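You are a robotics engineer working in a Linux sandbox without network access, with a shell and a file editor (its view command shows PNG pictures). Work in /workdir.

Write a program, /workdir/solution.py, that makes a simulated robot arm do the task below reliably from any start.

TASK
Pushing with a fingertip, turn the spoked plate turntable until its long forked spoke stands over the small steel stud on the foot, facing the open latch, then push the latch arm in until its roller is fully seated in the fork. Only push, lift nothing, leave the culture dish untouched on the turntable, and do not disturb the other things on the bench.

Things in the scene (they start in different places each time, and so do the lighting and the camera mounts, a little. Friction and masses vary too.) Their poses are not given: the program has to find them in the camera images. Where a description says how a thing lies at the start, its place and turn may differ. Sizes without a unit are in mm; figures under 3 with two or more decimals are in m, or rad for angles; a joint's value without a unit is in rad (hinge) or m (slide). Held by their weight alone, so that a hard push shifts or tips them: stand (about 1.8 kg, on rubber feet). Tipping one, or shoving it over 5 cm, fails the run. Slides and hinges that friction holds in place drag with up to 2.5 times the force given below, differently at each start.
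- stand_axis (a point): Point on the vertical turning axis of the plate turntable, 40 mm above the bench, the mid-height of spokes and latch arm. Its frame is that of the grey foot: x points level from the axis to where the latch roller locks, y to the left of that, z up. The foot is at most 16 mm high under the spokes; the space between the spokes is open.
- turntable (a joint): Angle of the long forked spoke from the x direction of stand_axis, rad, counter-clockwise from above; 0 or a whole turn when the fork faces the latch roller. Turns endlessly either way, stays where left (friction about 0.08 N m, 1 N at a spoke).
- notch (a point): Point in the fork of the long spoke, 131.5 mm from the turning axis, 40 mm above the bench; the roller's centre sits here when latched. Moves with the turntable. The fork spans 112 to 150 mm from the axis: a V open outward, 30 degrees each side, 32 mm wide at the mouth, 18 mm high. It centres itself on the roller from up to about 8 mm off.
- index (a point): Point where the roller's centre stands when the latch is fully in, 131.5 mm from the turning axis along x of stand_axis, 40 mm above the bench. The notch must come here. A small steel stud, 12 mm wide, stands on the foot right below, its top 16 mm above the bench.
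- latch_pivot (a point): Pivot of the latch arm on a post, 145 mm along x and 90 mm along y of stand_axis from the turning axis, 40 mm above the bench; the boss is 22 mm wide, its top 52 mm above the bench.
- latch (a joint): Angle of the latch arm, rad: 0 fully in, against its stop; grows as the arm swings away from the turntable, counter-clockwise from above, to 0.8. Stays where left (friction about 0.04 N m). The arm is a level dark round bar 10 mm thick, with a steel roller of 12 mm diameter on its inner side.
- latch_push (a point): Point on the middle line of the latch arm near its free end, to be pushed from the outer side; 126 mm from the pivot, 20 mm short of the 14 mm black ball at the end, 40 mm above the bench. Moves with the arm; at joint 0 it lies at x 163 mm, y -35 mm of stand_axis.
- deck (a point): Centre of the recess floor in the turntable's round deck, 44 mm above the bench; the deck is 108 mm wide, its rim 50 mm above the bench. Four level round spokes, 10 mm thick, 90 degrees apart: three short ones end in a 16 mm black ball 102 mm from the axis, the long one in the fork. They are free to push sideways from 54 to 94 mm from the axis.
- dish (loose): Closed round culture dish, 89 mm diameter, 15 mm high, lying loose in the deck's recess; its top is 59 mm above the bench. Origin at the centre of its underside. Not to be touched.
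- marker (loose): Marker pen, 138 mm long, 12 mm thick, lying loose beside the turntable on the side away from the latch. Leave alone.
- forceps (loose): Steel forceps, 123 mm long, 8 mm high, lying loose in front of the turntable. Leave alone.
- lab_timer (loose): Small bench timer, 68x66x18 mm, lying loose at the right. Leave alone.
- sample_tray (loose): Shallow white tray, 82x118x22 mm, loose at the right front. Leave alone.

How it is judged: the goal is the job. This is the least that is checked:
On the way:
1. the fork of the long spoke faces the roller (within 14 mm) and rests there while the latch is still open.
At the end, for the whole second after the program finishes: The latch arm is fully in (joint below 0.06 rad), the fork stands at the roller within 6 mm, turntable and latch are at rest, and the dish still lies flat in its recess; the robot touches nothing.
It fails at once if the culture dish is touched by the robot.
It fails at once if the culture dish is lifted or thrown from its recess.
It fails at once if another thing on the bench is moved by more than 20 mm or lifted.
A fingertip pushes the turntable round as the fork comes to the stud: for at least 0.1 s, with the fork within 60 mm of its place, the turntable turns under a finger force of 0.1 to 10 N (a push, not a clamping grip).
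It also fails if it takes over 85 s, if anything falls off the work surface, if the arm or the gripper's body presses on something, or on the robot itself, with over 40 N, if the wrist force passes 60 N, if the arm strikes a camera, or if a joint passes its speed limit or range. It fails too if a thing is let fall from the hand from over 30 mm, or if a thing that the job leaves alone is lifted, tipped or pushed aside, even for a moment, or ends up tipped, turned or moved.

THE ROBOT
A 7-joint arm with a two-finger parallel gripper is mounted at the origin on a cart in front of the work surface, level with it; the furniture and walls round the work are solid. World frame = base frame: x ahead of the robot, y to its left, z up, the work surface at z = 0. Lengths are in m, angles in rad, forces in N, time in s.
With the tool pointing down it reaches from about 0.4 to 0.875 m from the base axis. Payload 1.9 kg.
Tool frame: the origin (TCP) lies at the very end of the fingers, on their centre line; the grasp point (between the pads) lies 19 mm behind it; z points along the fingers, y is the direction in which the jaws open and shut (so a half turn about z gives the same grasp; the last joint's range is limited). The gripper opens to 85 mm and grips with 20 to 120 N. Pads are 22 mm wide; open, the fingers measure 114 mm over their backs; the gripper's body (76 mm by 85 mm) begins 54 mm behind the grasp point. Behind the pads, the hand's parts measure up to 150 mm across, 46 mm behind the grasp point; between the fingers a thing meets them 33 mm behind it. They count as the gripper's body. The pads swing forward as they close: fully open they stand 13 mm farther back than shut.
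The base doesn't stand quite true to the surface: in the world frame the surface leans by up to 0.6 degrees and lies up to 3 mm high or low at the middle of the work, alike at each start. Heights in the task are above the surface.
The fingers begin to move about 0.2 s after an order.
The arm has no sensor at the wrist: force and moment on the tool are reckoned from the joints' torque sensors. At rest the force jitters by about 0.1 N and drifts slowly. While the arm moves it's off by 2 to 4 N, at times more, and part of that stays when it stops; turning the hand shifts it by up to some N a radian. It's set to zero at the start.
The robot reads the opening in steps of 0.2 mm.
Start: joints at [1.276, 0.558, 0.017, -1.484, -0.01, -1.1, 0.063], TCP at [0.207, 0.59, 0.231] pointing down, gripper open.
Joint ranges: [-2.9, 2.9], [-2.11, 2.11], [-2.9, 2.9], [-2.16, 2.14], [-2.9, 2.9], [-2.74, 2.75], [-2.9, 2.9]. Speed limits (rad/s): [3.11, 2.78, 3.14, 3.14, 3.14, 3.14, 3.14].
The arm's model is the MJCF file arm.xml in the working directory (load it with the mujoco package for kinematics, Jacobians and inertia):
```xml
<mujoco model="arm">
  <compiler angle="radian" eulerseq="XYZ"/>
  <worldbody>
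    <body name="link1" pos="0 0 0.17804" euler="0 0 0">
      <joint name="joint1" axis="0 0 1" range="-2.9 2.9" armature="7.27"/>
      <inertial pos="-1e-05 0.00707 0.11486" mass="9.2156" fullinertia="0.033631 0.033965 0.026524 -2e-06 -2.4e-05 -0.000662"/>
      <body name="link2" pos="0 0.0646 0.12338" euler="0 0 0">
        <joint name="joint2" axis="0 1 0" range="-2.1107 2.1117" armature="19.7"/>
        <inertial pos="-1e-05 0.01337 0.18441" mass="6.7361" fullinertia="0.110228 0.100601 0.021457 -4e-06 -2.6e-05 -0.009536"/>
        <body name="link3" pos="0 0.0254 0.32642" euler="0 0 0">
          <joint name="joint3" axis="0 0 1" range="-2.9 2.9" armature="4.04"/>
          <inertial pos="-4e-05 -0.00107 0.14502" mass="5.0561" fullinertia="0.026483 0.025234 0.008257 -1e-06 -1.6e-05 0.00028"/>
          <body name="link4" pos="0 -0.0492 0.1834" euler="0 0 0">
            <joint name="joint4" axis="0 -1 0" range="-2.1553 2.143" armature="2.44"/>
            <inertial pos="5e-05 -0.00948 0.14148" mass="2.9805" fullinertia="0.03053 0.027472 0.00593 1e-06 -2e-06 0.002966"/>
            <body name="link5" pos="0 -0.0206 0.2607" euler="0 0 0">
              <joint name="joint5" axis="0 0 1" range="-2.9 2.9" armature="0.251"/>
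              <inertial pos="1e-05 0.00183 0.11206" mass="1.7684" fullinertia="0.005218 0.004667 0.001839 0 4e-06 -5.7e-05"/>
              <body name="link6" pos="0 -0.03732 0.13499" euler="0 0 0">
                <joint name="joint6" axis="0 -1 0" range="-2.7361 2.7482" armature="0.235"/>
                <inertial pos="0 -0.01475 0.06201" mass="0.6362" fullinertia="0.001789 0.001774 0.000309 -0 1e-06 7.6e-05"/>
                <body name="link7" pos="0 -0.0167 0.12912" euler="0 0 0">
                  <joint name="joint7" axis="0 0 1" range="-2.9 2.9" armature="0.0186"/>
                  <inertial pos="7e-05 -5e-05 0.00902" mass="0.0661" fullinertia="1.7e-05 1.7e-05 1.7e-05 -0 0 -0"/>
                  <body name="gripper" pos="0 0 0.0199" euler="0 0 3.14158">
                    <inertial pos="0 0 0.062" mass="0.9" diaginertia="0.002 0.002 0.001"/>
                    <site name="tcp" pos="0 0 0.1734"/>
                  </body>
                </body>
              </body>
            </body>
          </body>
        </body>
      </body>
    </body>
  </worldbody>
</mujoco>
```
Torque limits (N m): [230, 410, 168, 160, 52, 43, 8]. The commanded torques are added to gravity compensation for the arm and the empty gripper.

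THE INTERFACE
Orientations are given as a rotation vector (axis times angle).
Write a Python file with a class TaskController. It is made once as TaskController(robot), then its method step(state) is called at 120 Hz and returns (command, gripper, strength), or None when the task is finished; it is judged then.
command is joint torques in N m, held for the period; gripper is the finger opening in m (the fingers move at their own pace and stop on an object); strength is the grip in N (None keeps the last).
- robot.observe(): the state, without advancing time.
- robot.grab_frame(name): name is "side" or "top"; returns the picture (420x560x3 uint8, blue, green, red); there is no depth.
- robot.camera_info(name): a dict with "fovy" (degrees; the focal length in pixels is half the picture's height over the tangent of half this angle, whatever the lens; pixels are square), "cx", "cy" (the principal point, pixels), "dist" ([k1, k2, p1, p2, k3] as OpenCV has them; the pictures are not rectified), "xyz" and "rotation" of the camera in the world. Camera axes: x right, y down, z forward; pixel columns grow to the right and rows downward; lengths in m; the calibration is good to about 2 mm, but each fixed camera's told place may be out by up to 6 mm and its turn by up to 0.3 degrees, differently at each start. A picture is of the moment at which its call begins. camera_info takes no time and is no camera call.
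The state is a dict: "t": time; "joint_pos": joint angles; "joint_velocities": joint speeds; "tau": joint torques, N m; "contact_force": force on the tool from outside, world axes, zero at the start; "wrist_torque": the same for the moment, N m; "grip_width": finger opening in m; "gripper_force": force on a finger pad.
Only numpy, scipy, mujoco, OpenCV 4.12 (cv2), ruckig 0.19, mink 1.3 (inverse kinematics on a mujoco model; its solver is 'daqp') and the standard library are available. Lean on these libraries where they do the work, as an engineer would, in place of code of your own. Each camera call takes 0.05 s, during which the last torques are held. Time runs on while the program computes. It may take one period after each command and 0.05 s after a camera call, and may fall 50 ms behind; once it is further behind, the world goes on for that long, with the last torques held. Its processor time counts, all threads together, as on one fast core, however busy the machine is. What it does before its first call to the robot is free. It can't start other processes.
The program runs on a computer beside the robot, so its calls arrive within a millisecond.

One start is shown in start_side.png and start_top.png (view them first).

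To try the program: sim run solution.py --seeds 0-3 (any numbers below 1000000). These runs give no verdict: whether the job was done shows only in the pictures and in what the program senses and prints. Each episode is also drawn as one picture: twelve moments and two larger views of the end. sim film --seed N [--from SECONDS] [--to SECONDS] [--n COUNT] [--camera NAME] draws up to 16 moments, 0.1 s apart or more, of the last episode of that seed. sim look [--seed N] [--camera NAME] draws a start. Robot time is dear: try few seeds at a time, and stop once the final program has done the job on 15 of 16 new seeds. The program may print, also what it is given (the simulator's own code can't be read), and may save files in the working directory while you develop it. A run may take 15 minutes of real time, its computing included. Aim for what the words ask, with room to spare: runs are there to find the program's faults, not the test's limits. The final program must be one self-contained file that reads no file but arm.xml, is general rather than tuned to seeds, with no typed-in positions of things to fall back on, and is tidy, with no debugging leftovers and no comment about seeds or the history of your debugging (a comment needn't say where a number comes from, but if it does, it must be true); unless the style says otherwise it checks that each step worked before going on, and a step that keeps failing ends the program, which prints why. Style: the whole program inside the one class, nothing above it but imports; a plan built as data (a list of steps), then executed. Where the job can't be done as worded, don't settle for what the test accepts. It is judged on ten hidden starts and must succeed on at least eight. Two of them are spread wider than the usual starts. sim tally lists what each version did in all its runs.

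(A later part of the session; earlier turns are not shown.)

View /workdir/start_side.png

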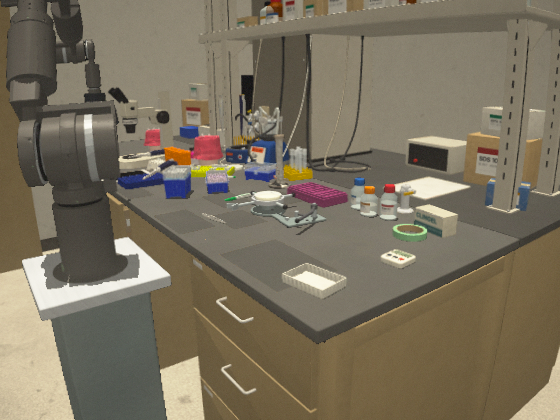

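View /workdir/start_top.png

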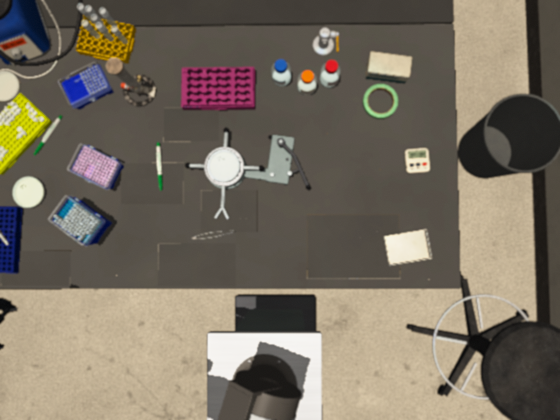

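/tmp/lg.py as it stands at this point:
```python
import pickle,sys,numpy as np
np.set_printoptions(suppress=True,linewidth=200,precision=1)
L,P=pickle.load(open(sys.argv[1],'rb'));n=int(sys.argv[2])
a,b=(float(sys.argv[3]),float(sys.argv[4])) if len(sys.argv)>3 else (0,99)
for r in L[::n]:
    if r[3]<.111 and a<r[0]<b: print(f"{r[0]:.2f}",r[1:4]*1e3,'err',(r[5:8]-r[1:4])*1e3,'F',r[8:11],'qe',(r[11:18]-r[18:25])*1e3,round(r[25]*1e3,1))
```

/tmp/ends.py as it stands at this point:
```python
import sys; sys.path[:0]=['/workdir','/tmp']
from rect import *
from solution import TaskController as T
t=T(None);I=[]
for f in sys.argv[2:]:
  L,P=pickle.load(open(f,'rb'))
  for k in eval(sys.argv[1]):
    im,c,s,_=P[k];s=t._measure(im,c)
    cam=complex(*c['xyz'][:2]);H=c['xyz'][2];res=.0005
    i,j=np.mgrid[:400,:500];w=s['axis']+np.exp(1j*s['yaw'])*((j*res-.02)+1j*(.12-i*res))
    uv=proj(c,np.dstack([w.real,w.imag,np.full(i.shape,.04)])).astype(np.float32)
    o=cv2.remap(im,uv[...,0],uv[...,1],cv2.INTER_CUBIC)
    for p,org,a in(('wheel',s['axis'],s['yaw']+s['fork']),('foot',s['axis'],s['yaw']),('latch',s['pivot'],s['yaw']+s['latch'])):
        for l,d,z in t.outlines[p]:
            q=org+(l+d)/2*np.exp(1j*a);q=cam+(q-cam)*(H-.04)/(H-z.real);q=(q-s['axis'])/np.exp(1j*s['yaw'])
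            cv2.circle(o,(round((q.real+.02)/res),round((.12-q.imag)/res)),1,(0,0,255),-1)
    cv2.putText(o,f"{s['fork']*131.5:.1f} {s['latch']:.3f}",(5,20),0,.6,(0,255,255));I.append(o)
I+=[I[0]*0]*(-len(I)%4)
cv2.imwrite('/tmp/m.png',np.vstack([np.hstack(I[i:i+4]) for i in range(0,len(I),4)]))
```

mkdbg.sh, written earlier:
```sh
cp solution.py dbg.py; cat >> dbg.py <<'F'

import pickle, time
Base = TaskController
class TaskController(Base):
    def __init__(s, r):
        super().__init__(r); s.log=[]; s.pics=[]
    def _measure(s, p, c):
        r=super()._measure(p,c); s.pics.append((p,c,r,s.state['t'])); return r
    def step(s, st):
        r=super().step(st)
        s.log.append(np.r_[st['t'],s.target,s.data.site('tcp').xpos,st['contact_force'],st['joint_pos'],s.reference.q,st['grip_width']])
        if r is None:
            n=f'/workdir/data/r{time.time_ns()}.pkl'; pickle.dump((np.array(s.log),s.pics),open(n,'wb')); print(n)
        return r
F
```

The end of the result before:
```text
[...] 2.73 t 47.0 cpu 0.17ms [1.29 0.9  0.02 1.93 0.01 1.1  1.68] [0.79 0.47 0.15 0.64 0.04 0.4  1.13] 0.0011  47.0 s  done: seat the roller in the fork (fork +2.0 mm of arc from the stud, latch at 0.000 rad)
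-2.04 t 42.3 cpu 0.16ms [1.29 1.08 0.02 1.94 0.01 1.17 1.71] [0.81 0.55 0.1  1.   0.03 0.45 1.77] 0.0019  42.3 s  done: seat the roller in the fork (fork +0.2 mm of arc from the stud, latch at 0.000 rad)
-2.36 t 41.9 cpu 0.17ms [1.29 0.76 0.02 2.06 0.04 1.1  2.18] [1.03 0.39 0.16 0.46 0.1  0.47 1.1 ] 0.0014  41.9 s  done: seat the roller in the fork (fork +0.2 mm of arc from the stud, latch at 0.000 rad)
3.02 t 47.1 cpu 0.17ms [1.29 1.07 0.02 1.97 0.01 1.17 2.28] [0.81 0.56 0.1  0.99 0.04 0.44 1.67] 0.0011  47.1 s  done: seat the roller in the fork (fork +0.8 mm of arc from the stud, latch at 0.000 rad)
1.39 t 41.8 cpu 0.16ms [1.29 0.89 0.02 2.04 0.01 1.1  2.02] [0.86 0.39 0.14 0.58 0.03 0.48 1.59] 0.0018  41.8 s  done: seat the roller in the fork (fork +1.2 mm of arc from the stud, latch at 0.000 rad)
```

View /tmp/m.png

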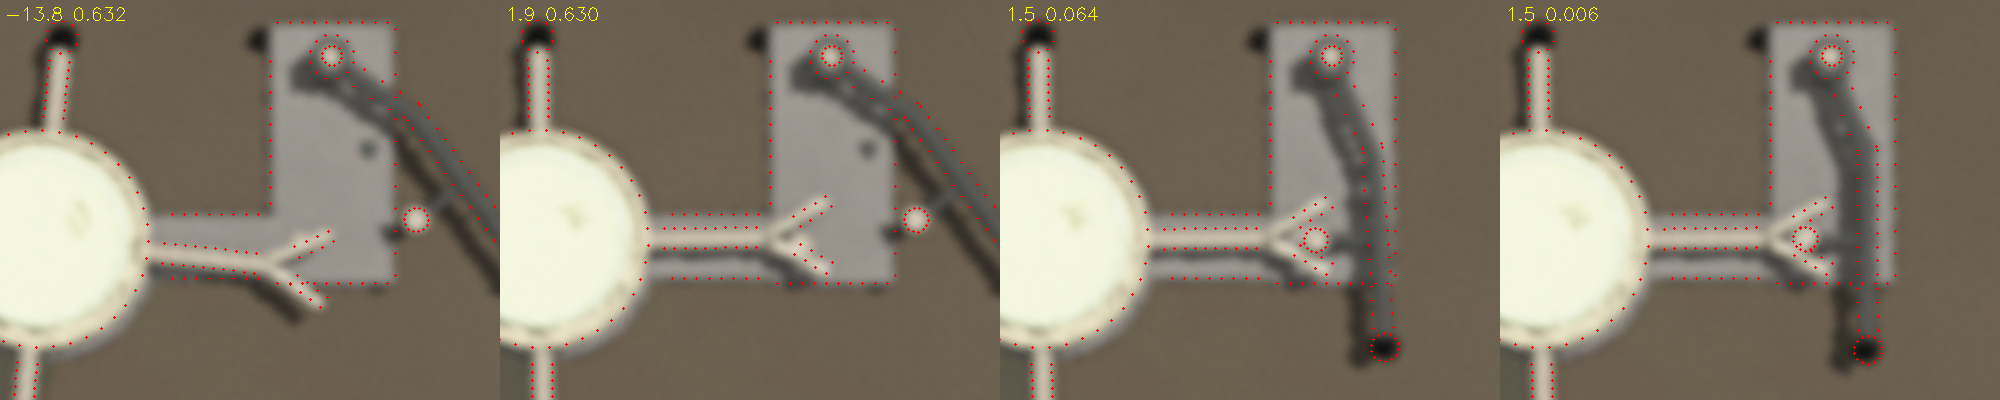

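```bash
cd /workdir; sh mkdbg.sh; sim run dbg.py --seeds 2-4
```

```text
seed 2: ran (47.63 s)
  peaks (forces smoothed over 0.04 s; joint_speed as a share of its limit): {'wrist_N': 7.55, 'joint_speed': 0.57}
  printed:
      0.5 s  done: find the stand, latch open (fork +306.2 mm of arc from the stud, latch at 0.696 rad)
    miss 5.16 (-0.94-0.34j) (0.5422+0.0873j) -1.903 [7.8, 6.3, 3.1]
    miss 0.16 (-0.99+0.17j) (0.5425+0.0872j) -1.902 [7.5, 5.9, 3.1]
     18.2 s  done: swing the fork near the stud (fork +21.3 mm of arc from the stud, latch at 0.700 rad)
    miss -0.05 (-0.95+0.32j) (0.5426+0.0873j) -1.905 [7.3, 6.5, 3.0]
     26.0 s  done: bring the fork over the stud (fork +0.6 mm of arc from the stud, latch at 0.704 rad)
    miss 0.87 (0.12+0.99j) (0.5426+0.0872j) -1.905 [7.3, 6.2, 4.9]
     35.5 s  done: swing the roller near the fork (fork +0.6 mm of arc from the stud, latch at 0.212 rad)
    miss 0.26 (0.31+0.95j) (0.5425+0.0873j) -1.905 [7.2, 6.2, 4.9]
     46.3 s  done: seat the roller in the fork (fork +0.5 mm of arc from the stud, latch at 0.018 rad)
    /workdir/data/r1799221731999866908.pkl
seed 3: ran (40.22 s)
  peaks (forces smoothed over 0.04 s; joint_speed as a share of its limit): {'wrist_N': 5.64, 'joint_speed': 0.56}
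  printed:
      0.6 s  done: find the stand, latch open (fork -180.9 mm of arc from the stud, latch at 0.590 rad)
    miss -0.92 (1-0.09j) (0.574+0.0191j) -1.512 [6.9, 6.5, 4.1]
     10.1 s  done: swing the fork near the stud (fork -19.4 mm of arc from the stud, latch at 0.594 rad)
    miss 0.21 (1+0.05j) (0.5742+0.019j) -1.512 [6.6, 6.8, 4.1]
     18.2 s  done: bring the fork over the stud (fork -0.8 mm of arc from the stud, latch at 0.594 rad)
    miss 2.53 (-0.28+0.96j) (0.5742+0.019j) -1.512 [6.5, 6.7, 4.7]
     27.4 s  done: swing the roller near the fork (fork -0.7 mm of arc from the stud, latch at 0.226 rad)
    miss 2.19 (-0.06+1j) (0.5743+0.0189j) -1.512 [6.6, 6.8, 5.5]
     38.9 s  done: seat the roller in the fork (fork +0.6 mm of arc from the stud, latch at 0.006 rad)
    /workdir/data/r1799221723854177522.pkl
seed 4: ran (48.88 s)
  peaks (forces smoothed over 0.04 s; joint_speed as a share of its limit): {'wrist_N': 10.15, 'joint_speed': 0.55}
  printed:
      0.5 s  done: find the stand, latch open (fork +412.8 mm of arc from the stud, latch at 0.566 rad)
    miss -2.38 (-0.49-0.87j) (0.4956+0.0988j) -1.912 [8.0, 7.4, 4.3]
    miss -4.05 (-0.97+0.24j) (0.4968+0.0987j) -1.92 [7.0, 7.4, 4.3]
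     19.3 s  done: swing the fork near the stud (fork +14.1 mm of arc from the stud, latch at 0.576 rad)
    miss -0.3 (-0.94+0.34j) (0.4966+0.0989j) -1.918 [6.6, 7.5, 4.3]
     27.7 s  done: bring the fork over the stud (fork +0.3 mm of arc from the stud, latch at 0.576 rad)
    miss -3.46 (0.17+0.98j) (0.4967+0.099j) -1.92 [6.6, 7.2, 5.4]
     36.5 s  done: swing the roller near the fork (fork +0.3 mm of arc from the stud, latch at 0.174 rad)
    miss 1.25 (0.34+0.94j) (0.4966+0.0987j) -1.918 [6.6, 7.6, 6.3]
     47.6 s  done: seat the roller in the fork (fork +0.6 mm of arc from the stud, latch at 0.004 rad)
    /workdir/data/r1799221733654378401.pkl
seed 2 drawn, picture: /workdir/pics/film_12_2.png
seed 3 drawn, picture: /workdir/pics/film_12_3.png
seed 4 drawn, picture: /workdir/pics/film_12_4.png
3 run
```

```bash
cd /workdir; python /tmp/lg.py data/r1799221733654378401.pkl 30 | cut -c1-150; python /tmp/lg.py data/r1799221731999866908.pkl 8 41 43.5; python /tmp/ends.py ' -3,-1' data/r*.pkl; sim film --seed 4 --from 3 --to 7 --n 4 --camera side
```

View /workdir/pics/film_12_4.png

View /tmp/m.png

```text
2.30 [482.  183.6 110. ] err [-0.4 -0.7  0. ] F [-0.3  2.3  0.4] qe [ 0.3 -0.3 -0.5 -0.9 -1.8 -0.5  0.6] 0.0
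2.55 [482.  183.6 110. ] err [-0.4 -0.7  0. ] F [0.  2.6 0.7] qe [ 0.2 -0.4 -0.3 -1.  -2.  -0.5  0.8] 0.0
2.80 [482.  183.6 110. ] err [-0.4 -0.7 -0. ] F [0.1 2.5 0.9] qe [ 0.2 -0.2 -0.2 -1.  -2.1 -0.4  0.8] 0.0
3.05 [482.  183.6  99.3] err [1.7 0.3 1. ] F [0.7 0.  1.7] qe [ 0.1 -0.4 -0.2  2.9 -2.1 -0.9  0.9] 0.0
3.30 [482.  183.6  76.8] err [ 0.9 -0.   1. ] F [2.2 0.7 2.6] qe [ 0.2 -1.2 -0.2  1.5 -2.1 -1.6  0.9] 0.0
3.55 [482.  183.6  54.3] err [ 0.5 -0.2  0.9] F [3.6 0.5 1.9] qe [ 0.1 -1.3 -0.2  0.7 -2.1 -1.6  0.9] 0.0
3.80 [482.  183.6  40. ] err [ 0.5 -0.2  0.4] F [2.8 1.1 1.7] qe [ 0.1 -0.4 -0.2  0.6 -2.1 -0.8  0.9] 0.0
4.05 [482.  183.6  40. ] err [ 0.4 -0.2  0.4] F [3.  1.1 1.7] qe [ 0.1 -0.3 -0.2  0.6 -2.1 -0.8  0.9] 0.0
4.30 [482.  183.6  40. ] err [ 0.4 -0.2  0.3] F [2.8 1.2 1.9] qe [ 0.1 -0.3 -0.2  0.6 -2.1 -0.8  0.9] 0.0
4.55 [492.  184.7  40. ] err [-0.7  0.2 -0.8] F [ 1.   1.3 -0.1] qe [ -0.9  -0.    1.7  -3.2   0.1   4.8 -13.8] 0.0
4.80 [509.8 183.8  40. ] err [-0.6  0.1 -0.3] F [0.2 0.2 0.3] qe [  0.   -0.4   0.8  -2.4  -0.9   2.5 -10.2] 0.0
5.05 [527.1 179.2  40. ] err [-0.5  0.6 -0.2] F [-0.6  4.8 -0.4] qe [ 0.5 -0.4  1.  -1.7 -1.   1.7 -9. ] -0.0
5.30 [543.1 171.2  40. ] err [-0.2  0.6 -0. ] F [0.2 4.9 1.4] qe [ 0.8 -0.5  0.6 -1.1 -1.   1.7 -7.3] -0.0
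5.55 [557.  160.1  40. ] err [0.  0.7 0. ] F [0.1 6.3 1.2] qe [ 0.9 -0.4  0.5 -0.8 -0.9  1.7 -7.3] -0.0
5.80 [568.5 146.4  40. ] err [0.1 0.8 0. ] F [1.  7.5 0. ] qe [ 0.9 -0.3  0.5 -0.4 -0.8  1.3 -7.3] -0.0
6.05 [576.9 130.6  40. ] err [0.2 0.6 0. ] F [3.3 8.1 0.2] qe [ 1.  -0.1  0.2 -0.2 -0.8  1.1 -7.3] -0.0
6.30 [581.9 113.5  40. ] err [0.1 0.6 0.1] F [3.4 6.4 2.6] qe [ 0.9 -0.3  0.2 -0.4 -0.9  1.1 -7.2] -0.0
6.55 [583.2  95.7  40. ] err [0.3 0.5 0.1] F [4.2 6.8 3.1] qe [ 1.   0.6 -0.   1.8 -1.  -2.1 -5.9] -0.0
6.80 [581.   78.1  40. ] err [-0.2  0.2  0.1] F [5.3 7.  3.4] qe [ 0.8  0.4  0.   1.2 -1.1 -2.9 -5. ] -0.0
7.05 [580.1  74.8  40. ] err [-0.5 -0.8  0. ] F [3.8 7.7 2.3] qe [ 0.5  0.5 -2.2  1.   1.6 -2.6 -0.8] -0.0
7.30 [580.1  74.8  40. ] err [-0.8 -0.3 -0. ] F [4.9 5.1 0.4] qe [ 0.5  0.4 -1.5  0.6  2.5 -2.7 -1.7] 0.0
7.55 [580.3  75.7  40. ] err [-0.5 -0.4 -0.1] F [4.3 4.4 0.3] qe [-0.7  0.  -0.7 -0.2  3.  -0.5  7. ] 0.0
7.80 [581.2  79.8  40. ] err [-0.9 -0.4 -0.1] F [ 4.2  3.9 -1.5] qe [-0.8 -0.8 -0.6 -2.4  3.6  2.   7.4] 0.0
8.05 [581.9  82.8  40. ] err [ 0.4  0.2 -0. ] F [ 3.8  5.  -1.2] qe [-0.4 -0.5 -0.4 -1.1  3.4  3.9  2.5] 0.0
8.30 [581.9  82.8  54.6] err [-0.1  0.1 -1.4] F [ 3.1  6.8 -2.1] qe [-0.7  2.1 -0.  -0.4  3.   2.5  1.7] 0.0
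8.55 [581.9  82.8 100. ] err [ 0.  -0.1 -1.3] F [ 3.7  5.3 -1.5] qe [-0.4  1.9  0.  -0.5  0.7  2.4  1.6] 0.0
8.80 [581.9  82.8 110. ] err [-0.  -0.  -0.4] F [ 3.4  3.2 -2.1] qe [-0.3  0.6  0.  -0.3  0.7  0.9  1.9] 0.0
11.85 [583.7 100.9 110. ] err [ 0.4 -0.6  0.1] F [2.7 5.8 0. ] qe [ 0.5 -0.2 -1.6 -0.5 -0.5  2.1 -0.9] 0.0
12.10 [583.7 100.9 109.9] err [ 0.4 -0.2  0.2] F [ 2.9  5.6 -0.2] qe [ 0.4 -0.3 -0.9 -0.3 -0.2  1.8 -1.2] 0.0
12.35 [583.7 100.9  93.3] err [-0.  -0.1  1. ] F [2.9 5.5 2.5] qe [ 0.5 -0.7 -0.6  1.8 -0.1 -4.1 -1.3] 0.0
12.60 [583.7 100.9  70.8] err [ 0.1 -0.2  0.9] F [2.  6.1 1.2] qe [ 0.2 -1.  -0.6  1.  -0.1 -2.5 -1.3] 0.0
12.85 [583.7 100.9  48.3] err [ 0.  -0.2  0.9] F [1.9 4.1 1.6] qe [ 0.2 -1.2 -0.6  0.5 -0.1 -1.8 -1.3] 0.0
13.10 [583.7 100.9  40. ] err [ 0.1 -0.   0.4] F [1.2 4.6 1.8] qe [ 0.2 -0.4 -0.3  0.5 -0.  -1.  -1.3] 0.0
13.35 [583.5  96.3  40. ] err [-0.1 -0.2 -0.2] F [1.8 6.9 1.5] qe [-0.6  0.4  0.7  0.2 -1.2 -0.8 -4.2] 0.0
13.60 [580.8  78.6  40. ] err [ 0.   1.2 -0.4] F [3.2 7.  0.5] qe [ 0.2  0.6  2.   0.4 -0.5 -0.1 -5.7] 0.0
13.85 [574.4  61.9  40. ] err [ 0.5  0.9 -0.2] F [ 5.1  8.6 -0.6] qe [ 0.6  0.5  1.1  0.9 -1.2  0.2 -5.7] -0.0
14.10 [564.8  46.9  40. ] err [ 0.7  0.6 -0. ] F [5.6 7.6 0.3] qe [ 0.6  0.5  0.8  1.2 -1.6 -0.  -5.7] -0.0
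14.35 [552.3  34.1  40. ] err [ 0.7  0.5 -0. ] F [ 6.   9.3 -0.4] qe [ 0.5  0.5  0.8  1.4 -1.9 -0.7 -5.4] -0.0
14.60 [537.5  24.2  40. ] err [0.7 0.5 0. ] F [8.1 7.6 1.1] qe [ 0.4  0.5  0.6  1.6 -0.7 -0.7 -5.7] -0.0
14.85 [521.   17.5  40. ] err [0.9 0.2 0. ] F [8.  7.4 0.8] qe [ 0.2  0.6  0.3  1.7 -1.1 -0.4 -6.3] -0.0
15.10 [503.5  14.3  40. ] err [0.8 0.  0.1] F [9.4 3.8 0. ] qe [ 0.2  0.5  0.2  1.5 -1.8 -0.4 -6.3] -0.0
15.35 [499.1  14.1  40. ] err [ 0.1 -1.1  0.1] F [ 8.1  3.8 -0.4] qe [ 0.2  0.4 -2.6  1.   1.7 -0.6 -1.5] -0.0
15.60 [500.1  14.1  40. ] err [-1.  -0.2 -0.1] F [8.2 1.4 1.1] qe [ 0.2 -0.3 -1.3 -1.4  3.7  0.4  7.9] -0.0
15.85 [504.2  14.4  40. ] err [-0.8  0.4 -0.1] F [4.7 3.7 1.2] qe [ 0.3 -0.6 -0.8 -1.7  5.1  1.7  6.9] 0.0
16.10 [507.3  14.7  40. ] err [-0.5  0.6 -0. ] F [4.  4.  0.3] qe [ 0.3 -0.4 -0.5 -0.7  5.1  0.9  2.3] 0.0
16.35 [507.3  14.7  54.6] err [-0.2  0.1 -1.3] F [ 4.6  3.3 -2.1] qe [-0.1  2.3  0.  -0.4  0.8  2.1  1.7] 0.0
16.60 [507.3  14.7 100. ] err [-0.1  0.1 -1.3] F [ 7.   5.8 -0.7] qe [-0.1  2.2  0.1 -0.5  0.6  2.4  1.6] 0.0
16.85 [507.3  14.7 110. ] err [-0.1  0.1 -0.4] F [ 6.3  4.8 -1.4] qe [-0.3  0.6  0.2 -0.4  0.6  1.   1.9] 0.0
20.65 [525.1  16.5 110.1] err [-0.6  0.3 -0. ] F [2.1 0.8 0.3] qe [ 0.5 -0.3  0.5 -0.7 -0.7 -0.7  1.4] 0.0
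20.90 [525.3  16.2 110. ] err [-0.6 -0.   0. ] F [1.6 1.3 0.8] qe [-0.2 -0.4  0.8 -0.9 -1.5 -0.7  1.2] 0.0
21.15 [525.3  16.2 110. ] err [-0.6 -0.1 -0.1] F [1.2 1.4 1. ] qe [-0.4 -0.3  0.8 -1.  -1.8 -0.7  1.4] 0.0
21.40 [525.3  16.2 103. ] err [ 1.6 -0.2  0.8] F [1.4 0.6 1.5] qe [-0.4 -0.3  0.5  2.6 -1.8 -0.6  1.5] 0.0
21.65 [525.3  16.2  80.5] err [ 1.  -0.2  1. ] F [1.6 1.9 3.2] qe [-0.5 -1.2  0.5  1.7 -1.8 -1.6  1.5] 0.0
21.90 [525.3  16.2  58. ] err [ 0.4 -0.2  0.8] F [2.2 0.5 3.2] qe [-0.5 -1.3  0.5  0.8 -1.8 -1.6  1.5] 0.0
22.15 [525.3  16.2  40.2] err [ 0.3 -0.4  0.4] F [2.9 0.6 1.7] qe [-0.5 -0.4  0.2  0.5 -1.8 -0.7  1.5] 0.0
22.40 [525.3  16.2  40. ] err [ 0.3 -0.4  0.3] F [2.7 1.  2.3] qe [-0.5 -0.4  0.2  0.5 -1.9 -0.8  1.5] 0.0
22.65 [525.   16.1  40. ] err [ 0.4 -0.2  0.2] F [3.1 1.3 2.2] qe [-0.1 -0.1  0.2  0.8 -2.  -1.  -1.4] 0.0
22.90 [519.   14.7  40. ] err [ 0.1  0.4 -0.4] F [4.8 0.6 0.5] qe [ 0.7  0.8  0.2  0.2 -0.7  0.3 -9.5] 0.0
23.15 [512.7  13.6  40. ] err [ 0.1  0.5 -0.2] F [3.  0.6 1.4] qe [ 1.3  0.5  0.1  0.4 -1.1 -0.1 -5.2] 0.0
23.40 [506.3  13.1  40. ] err [ 0.2  0.3 -0. ] F [ 2.3 -0.2  1. ] qe [ 0.7  0.3  0.2  0.5 -1.4 -0.3 -3.4] 0.0
23.65 [500.  13.  40.] err [ 0.3 -0.2  0. ] F [ 2.7  0.3 -0.4] qe [-0.3  0.2  0.2  0.5 -1.6 -0.3 -2.8] 0.0
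23.90 [493.6  13.4  40. ] err [ 0.7 -0.5  0.1] F [3.4 0.3 0.2] qe [-0.6  0.2 -0.   0.6 -2.   0.7 -3.1] -0.0
24.15 [489.7  13.8  40. ] err [ 0.2 -0.6  0. ] F [2.5 0.6 0.5] qe [-0.   0.2 -0.7  0.3 -1.4  0.1 -0.8] -0.0
24.40 [489.7  13.8  40. ] err [ 0.3 -0.6  0. ] F [2.8 0.6 0.7] qe [ 0.5  0.4 -1.4  0.6 -0.4 -0.  -1.7] -0.0
24.65 [489.8  13.8  40. ] err [ 0.2 -0.6  0.1] F [2.6 0.6 0.4] qe [ 0.7  0.3 -1.6  0.6 -0.1 -0.  -1.6] -0.0
24.90 [493.3  13.5  40. ] err [-0.4 -0.2  0.1] F [-0.1  0.9 -0.1] qe [ 0.2 -0.8 -0.9 -2.2  1.2  3.1 10.1] 0.0
25.15 [497.4  13.1  40. ] err [-0.4 -0.1  0. ] F [-0.3  1.  -0.2] qe [ 0.2 -0.4 -0.7 -1.   1.7  1.   4.6] 0.0
25.40 [497.9  13.1  43.8] err [-0.4  0.  -0.9] F [ 0.4  0.7 -2. ] qe [-0.2  1.4 -0.  -0.9  0.9  1.8  1.7] 0.0
25.65 [497.9  13.1  84.8] err [-0.1  0.  -1.7] F [ 2.7  1.5 -1.5] qe [-0.3  3.   0.2 -0.6  0.6  3.1  1.7] 0.0
25.90 [497.9  13.1 109.9] err [-0.   0.1 -0.4] F [2.8 1.  0.6] qe [-0.3  0.6  0.2 -0.3  0.6  1.1  1.7] 0.0
29.45 [ 446.4 -150.4  110. ] err [-0.8  0.5 -0.2] F [ 0.6  4.4 -0.7] qe [ 0.4 -0.2 -0.3 -1.1  1.5 -0.4  0.2] 0.0
29.70 [ 446.4 -150.5  110. ] err [-0.8  0.4 -0.2] F [-0.1  4.6 -0.8] qe [ 0.4 -0.2 -0.6 -1.1  1.7 -0.5  0.2] 0.0
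29.95 [ 446.4 -150.5  110. ] err [-0.8  0.4 -0.2] F [-0.1  4.5 -1. ] qe [ 0.4 -0.2 -0.6 -1.1  1.7 -0.5  0.1] 0.0
30.20 [ 446.4 -150.5  102.3] err [ 1.5 -0.3  0.8] F [0.5 4.1 0.7] qe [ 0.2 -0.5 -0.7  2.8  1.7 -0.7  0.2] 0.0
30.45 [ 446.4 -150.5   79.8] err [ 0.8 -0.2  1. ] F [ 1.7  4.7 -0.5] qe [ 0.2 -1.3 -0.7  1.7  1.4 -1.6  0.6] 0.0
30.70 [ 446.4 -150.5   57.3] err [ 0.2 -0.1  0.9] F [1.3 5.3 0.3] qe [ 0.2 -1.4 -0.7  0.8  1.  -1.7  1. ] 0.0
30.95 [ 446.4 -150.5   40.1] err [ 0.1 -0.2  0.4] F [1.  4.2 0. ] qe [ 0.2 -0.5 -0.6  0.6  0.7 -0.7  1.3] 0.0
31.20 [ 446.2 -150.3   40. ] err [ 0.3 -0.4  0.3] F [0.8 3.8 0.1] qe [-0.1 -0.3 -0.6  0.8  0.5 -0.5 -1. ] 0.0
31.45 [ 440. -143.   40.] err [ 0.5 -1.2 -0.3] F [ 0.9  1.8 -0.4] qe [ -1.8   0.6   0.6  -0.1  -3.6   2.6 -10.7] 0.0
31.70 [ 434.  -134.6   40. ] err [ 0.5 -1.2 -0.1] F [ 1.4  0.7 -0.5] qe [-1.1  0.5  0.9  0.3 -6.9  1.  -5.9] 0.0
31.95 [ 428.7 -125.8   40. ] err [ 0.6 -0.4  0.1] F [ 1.2 -0.2  0.5] qe [-0.9 -0.   0.9  0.5 -1.8  0.4 -4.5] -0.0
32.20 [ 424.2 -116.5   40. ] err [ 0.8 -0.2  0.3] F [ 0.3  0.5 -0.1] qe [-0.8 -0.6  0.9  0.6 -0.9  0.6 -3.5] -0.0
32.45 [ 420.5 -106.8   40. ] err [ 0.9 -0.2  0.2] F [ 1.5  2.7 -0.5] qe [-0.7 -0.4  0.9  0.7 -0.8  0.8 -3.1] -0.0
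32.70 [417.6 -96.9  40. ] err [ 0.7 -0.3  0.1] F [2.1 2.9 1. ] qe [-0.8 -0.2  0.5  0.8 -0.7  0.4 -3.2] -0.0
32.95 [415.5 -86.9  40. ] err [ 0.4 -0.2  0.1] F [1.9 1.4 1.2] qe [-0.7 -0.2  0.5  0.3 -0.8  0.3 -2.9] -0.0
33.20 [415.3 -85.4  40. ] err [ 0.1 -0.1  0.1] F [1.8 2.5 0.7] qe [ 0.3  0.  -0.6  0.2  0.1 -0.  -1.4] -0.0
33.45 [416.  -89.4  40. ] err [-1.4  0.1  0. ] F [2.1 5.9 0.1] qe [ 0.8  0.7 -1.4  0.4  1.5 -4.4 10.5] 0.0
33.70 [416.8 -93.5  40. ] err [-0.5 -0.1 -0. ] F [ 1.6  5.  -0.1] qe [ 0.5  0.5 -1.5  0.4  2.1 -1.5  4. ] 0.0
33.95 [416.8 -93.5  55.9] err [-1.6  0.4 -1.8] F [ 2.   4.5 -2.6] qe [ 0.1  2.2 -0.8 -4.1  2.7  6.   1.4] 0.0
34.20 [416.8 -93.5 101.1] err [-0.8  0.9 -1.7] F [1.8 4.  0.5] qe [ 0.1  2.2 -0.6 -2.6  5.   4.5 -1.5] 0.0
34.45 [416.8 -93.4 110. ] err [-0.5  0.  -0.5] F [ 1.5  4.9 -1.3] qe [-0.3  0.5 -0.3 -1.4  0.9  1.7 -2.1] 0.0
38.25 [ 420.  -111.4  110. ] err [-0.   0.5  0.2] F [1.3 4.4 0.9] qe [ 0.4 -0.2 -1.3  0.7  4.3 -1.1  0.1] 0.0
38.50 [ 420.  -111.4  108.7] err [-0.2  0.4  0.3] F [1.7 4.1 1.9] qe [ 0.4 -0.6 -1.7  0.4  4.5 -0.9 -0.1] 0.0
38.75 [ 420.  -111.4   88. ] err [-0.2 -0.   0.7] F [1.  4.7 1.1] qe [ 0.4 -1.4 -0.8 -0.1  0.6 -1.1  1. ] 0.0
39.00 [ 420.  -111.4   65.5] err [-0.2 -0.4  0.8] F [0.6 3.9 0.4] qe [ 0.2 -1.5 -0.8  0.1 -0.5 -1.5  2.3] 0.0
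39.25 [ 420.  -111.4   43.5] err [-0.1 -0.4  0.6] F [1.3 4.1 1.8] qe [ 0.2 -1.1 -0.4  0.1 -1.7 -1.3  3.8] 0.0
39.50 [ 420.  -111.4   40. ] err [ 0.1 -0.5  0.4] F [1.  4.  1.8] qe [ 0.2 -0.5 -0.4  0.4 -2.  -0.8  4.1] 0.0
39.75 [ 420.  -111.4   40. ] err [ 0.  -0.4  0.3] F [1.2 4.2 1.7] qe [ 0.2 -0.3 -0.4  0.4 -2.  -0.8  4.1] 0.0
40.00 [ 419.7 -110.6   40. ] err [ 0.2 -1.3  0.1] F [0.9 4.3 1.7] qe [-1.7 -0.  -0.2  0.3 -2.3  0.6 -4.3] 0.0
40.25 [ 418.8 -107.7   40. ] err [ 0.9 -1.3  0. ] F [1.7 3.7 0.9] qe [-1.3 -0.1  0.   0.3 -3.1  2.6 -7.4] 0.0
40.50 [ 417.9 -104.7   40. ] err [ 0.5 -0.4  0.1] F [1.7 1.7 0.6] qe [-0.6 -0.2  0.1  0.3 -0.5  0.9 -3.3] 0.0
40.75 [ 417.  -101.7   40. ] err [ 0.3 -0.4  0.1] F [2.6 1.8 0.7] qe [-0.4 -0.   0.1  0.3 -1.   0.3 -1.8] 0.0
41.00 [416.3 -98.7  40. ] err [ 0.3 -0.4  0.1] F [2.7 2.2 1.1] qe [-0.3 -0.   0.1  0.4 -1.5  0.2 -1.3] 0.0
41.25 [415.6 -95.7  40. ] err [ 0.3 -0.2  0. ] F [2.5 1.7 0.3] qe [-0.2 -0.   0.1  0.4 -0.3  0.2 -1.2] 0.0
41.50 [415.  -92.6  40. ] err [ 0.3 -0.2  0.1] F [ 2.9  1.9 -0.6] qe [-0.2 -0.   0.1  0.4 -0.7  0.1 -1.1] 0.0
41.75 [414.5 -89.6  40. ] err [ 0.3 -0.3  0.1] F [ 3.1  1.4 -0. ] qe [-0.3 -0.1  0.1  0.4 -1.1  0.1 -1.1] 0.0
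42.00 [414.1 -86.5  40. ] err [ 0.3 -0.4  0.1] F [2.9 1.6 0.7] qe [-0.2 -0.   0.1  0.4 -1.4  0.1 -1. ] 0.0
42.25 [413.7 -83.4  40. ] err [ 0.4 -0.4  0.1] F [2.6 1.6 1.8] qe [-0.3 -0.   0.1  0.4 -1.7  0.1 -0.8] -0.0
42.50 [413.4 -80.3  40. ] err [ 0.2 -0.4  0. ] F [3.3 1.5 2.5] qe [-0.2 -0.   0.1  0.1 -2.   0.4 -0.9] -0.0
42.75 [413.2 -77.2  40. ] err [ 0.2 -0.2  0. ] F [3.8 1.1 2.2] qe [-0.2 -0.   0.1  0.1 -0.5  0.3 -1. ] -0.0
43.00 [413.1 -74.1  40. ] err [ 0.1 -0.2  0. ] F [3.7 1.7 2. ] qe [-0.3  0.   0.1  0.1 -0.7  0.2 -1.2] -0.0
43.25 [413. -71.  40.] err [ 0.1 -0.3  0. ] F [3.2 1.9 1. ] qe [-0.3  0.   0.1  0.1 -0.9  0.2 -1.2] -0.0
43.50 [413.  -67.9  40. ] err [ 0.1 -0.3  0. ] F [2.7 2.4 1.2] qe [-0.3  0.   0.1  0.1 -1.1  0.2 -1.3] -0.0
43.75 [413.1 -64.8  40. ] err [ 0.2 -0.3  0.1] F [1.8 2.3 1.7] qe [-0.2 -0.1  0.   0.1 -1.2  0.2 -1.3] -0.0
44.00 [413.2 -63.   40. ] err [ 0.1 -0.5  0.1] F [ 1.5 -5.7  3.3] qe [-0.3  0.  -0.3  0.1 -1.2 -0.   0.9] -0.0
44.25 [413.2 -63.   40. ] err [ 0.1 -0.5  0.1] F [ 1.4 -5.6  3.2] qe [-0.2  0.  -0.5  0.2 -1.  -0.   0.7] -0.0
44.50 [413.2 -63.1  40. ] err [ 0.1 -0.4  0.1] F [ 1.5 -5.7  3.2] qe [ 0.2  0.1 -0.6  0.2 -1.  -0.1  2. ] -0.0
44.75 [413.1 -68.5  40. ] err [-0.6  0.6 -0.1] F [3.6 5.8 0.2] qe [ 1.2  0.5  0.   0.1  0.1 -2.1  7.7] 0.0
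45.00 [413.  -71.3  40.2] err [-1.1  0.5 -0.2] F [ 2.6  6.1 -0.2] qe [ 0.5  0.9  0.3 -0.1 -0.  -2.8  2.6] 0.0
45.25 [413.  -71.3  66.6] err [-2.2  0.8 -2.3] F [ 0.3  3.  -2.2] qe [ 0.2  3.   0.7 -5.2  1.4  6.   0.3] 0.0
45.50 [413.  -71.3 106.8] err [-0.8  1.2 -1.5] F [3.1 4.4 0.9] qe [ 0.2  1.7  0.7 -2.5  3.5  3.5 -2.5] 0.0
45.75 [413.  -69.6 110.4] err [-0.5  0.4 -0.5] F [ 2.4  3.9 -0.4] qe [-1.6  0.2  0.5 -1.2  3.6  1.4 -2.3] 0.0
41.05 [ 453.6 -100.8   40. ] err [ 0.3 -0.1 -0. ] F [-1.4 -3.4 -1.8] qe [-0.2  0.1  0.3  0.3 -0.7  0.2 -0.8] -0.0
41.12 [453.4 -99.9  40. ] err [ 0.3 -0.1 -0. ] F [-1.4 -4.1 -1.3] qe [-0.3  0.1  0.3  0.3 -0.8  0.2 -0.7] -0.0
41.18 [453.3 -99.1  40. ] err [ 0.3 -0.2  0. ] F [-1.5 -4.  -1.2] qe [-0.3  0.1  0.2  0.3 -0.9  0.2 -0.7] -0.0
41.25 [453.2 -98.3  40. ] err [ 0.3 -0.2  0. ] F [-1.2 -3.8 -1. ] qe [-0.3  0.1  0.3  0.3 -1.   0.2 -0.6] -0.0
41.32 [453.1 -97.5  40. ] err [ 0.3 -0.2 -0. ] F [-1.1 -3.7 -1. ] qe [-0.3  0.1  0.3  0.3 -1.1  0.2 -0.6] -0.0
41.38 [452.9 -96.7  40. ] err [ 0.2 -0.2 -0. ] F [-1.7 -3.8 -1.1] qe [-0.2  0.1  0.2  0.2 -1.2  0.1 -0.7] -0.0
41.45 [452.8 -95.8  40. ] err [ 0.2 -0.2  0. ] F [-1.6 -3.8 -1.3] qe [-0.2  0.1  0.3  0.3 -1.3  0.1 -0.8] -0.0
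41.52 [452.7 -95.   40. ] err [ 0.2 -0.2  0.1] F [-1.2 -4.3 -1.4] qe [-0.2 -0.   0.2  0.3 -1.4  0.1 -1. ] -0.0
41.58 [452.6 -94.2  40. ] err [ 0.2 -0.2  0. ] F [-0.9 -3.6 -1.8] qe [-0.2  0.   0.3  0.2 -1.5  0.1 -1. ] -0.0
41.65 [452.6 -93.4  40. ] err [ 0.3 -0.2  0. ] F [-1.5 -3.8 -1.5] qe [-0.2  0.1  0.2  0.3 -1.6  0.1 -1. ] -0.0
41.72 [452.5 -92.6  40. ] err [ 0.2 -0.2  0. ] F [-1.8 -3.9 -1.1] qe [-0.2  0.1  0.2  0.3 -1.6  0.1 -1.1] -0.0
41.78 [452.4 -91.7  40. ] err [ 0.2 -0.2  0. ] F [-2.  -3.9 -1.4] qe [-0.2  0.1  0.3  0.2 -1.7  0.1 -1.1] -0.0
41.85 [452.3 -90.9  40. ] err [ 0.2 -0.3  0.1] F [-2.1 -4.  -1.5] qe [-0.2  0.   0.2  0.2 -1.8  0.  -1.1] -0.0
41.92 [452.2 -90.1  40. ] err [ 0.2 -0.3  0. ] F [-2.6 -3.9 -1.1] qe [-0.2  0.   0.2  0.2 -1.9  0.  -1.1] -0.0
41.98 [452.2 -89.3  40. ] err [ 0.2 -0.3  0. ] F [-2.9 -3.5 -1.4] qe [-0.2  0.   0.3  0.2 -2.   0.1 -1.1] -0.0
42.05 [452.1 -88.4  40. ] err [ 0.2 -0.3  0. ] F [-2.6 -3.4 -0.8] qe [-0.2  0.1  0.2  0.2 -2.   0.1 -1.1] -0.0
42.12 [452.1 -87.6  40. ] err [ 0.2 -0.3  0. ] F [-2.8 -3.3 -0.4] qe [-0.3  0.1  0.2  0.2 -2.1  0.1 -1. ] -0.0
42.18 [452.  -86.8  40. ] err [ 0.3 -0.3  0.1] F [-2.6 -3.6 -0.6] qe [-0.2 -0.   0.3  0.3 -2.2  0.1 -1. ] -0.0
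42.25 [452. -86.  40.] err [ 0.3 -0.4  0.1] F [-2.7 -3.8 -0.4] qe [-0.3  0.   0.3  0.2 -2.3  0.1 -1.1] -0.0
42.32 [451.9 -85.1  40. ] err [ 0.3 -0.4  0.1] F [-3.1 -3.8  0.3] qe [-0.3  0.   0.2  0.3 -2.3  0.1 -1. ] -0.0
42.38 [451.9 -84.3  40. ] err [ 0.3 -0.4  0.1] F [-2.4 -3.7  0.7] qe [-0.2  0.   0.2  0.3 -2.4  0.  -1. ] -0.0
42.45 [451.9 -83.5  40. ] err [ 0.3 -0.4  0.1] F [-1.8 -3.7  0.9] qe [-0.3  0.1  0.2  0.4 -2.5 -0.  -1.2] -0.0
42.52 [451.9 -82.7  40. ] err [ 0.3 -0.4  0.1] F [-1.2 -4.   1. ] qe [-0.2 -0.   0.2  0.4 -2.5  0.  -1.3] -0.0
42.58 [451.9 -81.8  40. ] err [ 0.3 -0.4  0. ] F [-1.6 -3.9  1.8] qe [-0.2  0.   0.2  0.1 -2.6  0.4 -1. ] -0.0
42.65 [451.8 -81.   40. ] err [ 0.3 -0.1  0. ] F [-1.1 -4.3  1.9] qe [-0.3  0.   0.2  0.2 -0.5  0.4 -1.1] -0.0
42.72 [451.8 -80.2  40. ] err [ 0.3 -0.1  0. ] F [-1.7 -4.2  1.5] qe [-0.2  0.   0.3  0.3 -0.6  0.3 -0.8] -0.0
42.78 [451.8 -79.4  40. ] err [ 0.4 -0.1  0. ] F [-2.2 -4.   1.1] qe [-0.2  0.   0.3  0.3 -0.6  0.4 -1. ] -0.0
42.85 [451.9 -78.5  40. ] err [ 0.3 -0.1  0.1] F [-2.5 -4.3  1. ] qe [-0.3 -0.   0.3  0.4 -0.7  0.2 -1. ] -0.0
42.92 [451.9 -77.7  40. ] err [ 0.4 -0.2  0.1] F [-3.3 -7.4  1.3] qe [-0.3 -0.   0.2  0.4 -0.8  0.3 -1.1] -0.0
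42.98 [451.9 -77.2  40. ] err [ 0.2 -0.2  0. ] F [ -1.7 -11.2   1.4] qe [-0.3 -0.   0.1  0.2 -0.8  0.2  1.1] -0.0
43.05 [451.9 -77.2  40. ] err [ 0.2 -0.3  0. ] F [ -1.4 -11.3   1.4] qe [-0.2  0.  -0.1  0.2 -0.6  0.2  0.9] -0.0
43.12 [451.9 -77.2  40. ] err [ 0.2 -0.3  0.1] F [ -1.5 -11.    1.2] qe [-0.1 -0.  -0.2  0.2 -0.5  0.1  0.8] -0.0
43.18 [451.9 -77.3  40. ] err [ 0.2 -0.2  0.1] F [ -1.6 -11.2   1.2] qe [ 0.  -0.  -0.3  0.3 -0.4  0.1  1.2] -0.0
43.25 [451.9 -78.   40. ] err [0.1 0.2 0.1] F [-1.7 -6.7  1.1] qe [ 0.8  0.  -0.4  0.3  0.  -0.2  8.3] -0.0
43.32 [451.9 -79.5  40. ] err [-0.2  0.2  0.1] F [-2.6 -3.   0.2] qe [ 0.9 -0.  -0.6  0.2  0.5 -1.  11. ] -0.0
43.38 [451.9 -81.1  40. ] err [-0.5  0.2  0.1] F [-1.8 -1.8  0.8] qe [ 1.1  0.  -0.8  0.2  0.9 -1.7  9.5] 0.0
43.45 [451.9 -82.7  40. ] err [-0.8  0.2  0.1] F [-1.5 -0.2  0.9] qe [ 1.   0.  -1.   0.1  1.2 -2.4  8. ] 0.0
picture: /workdir/pics/part_0_4.png
```

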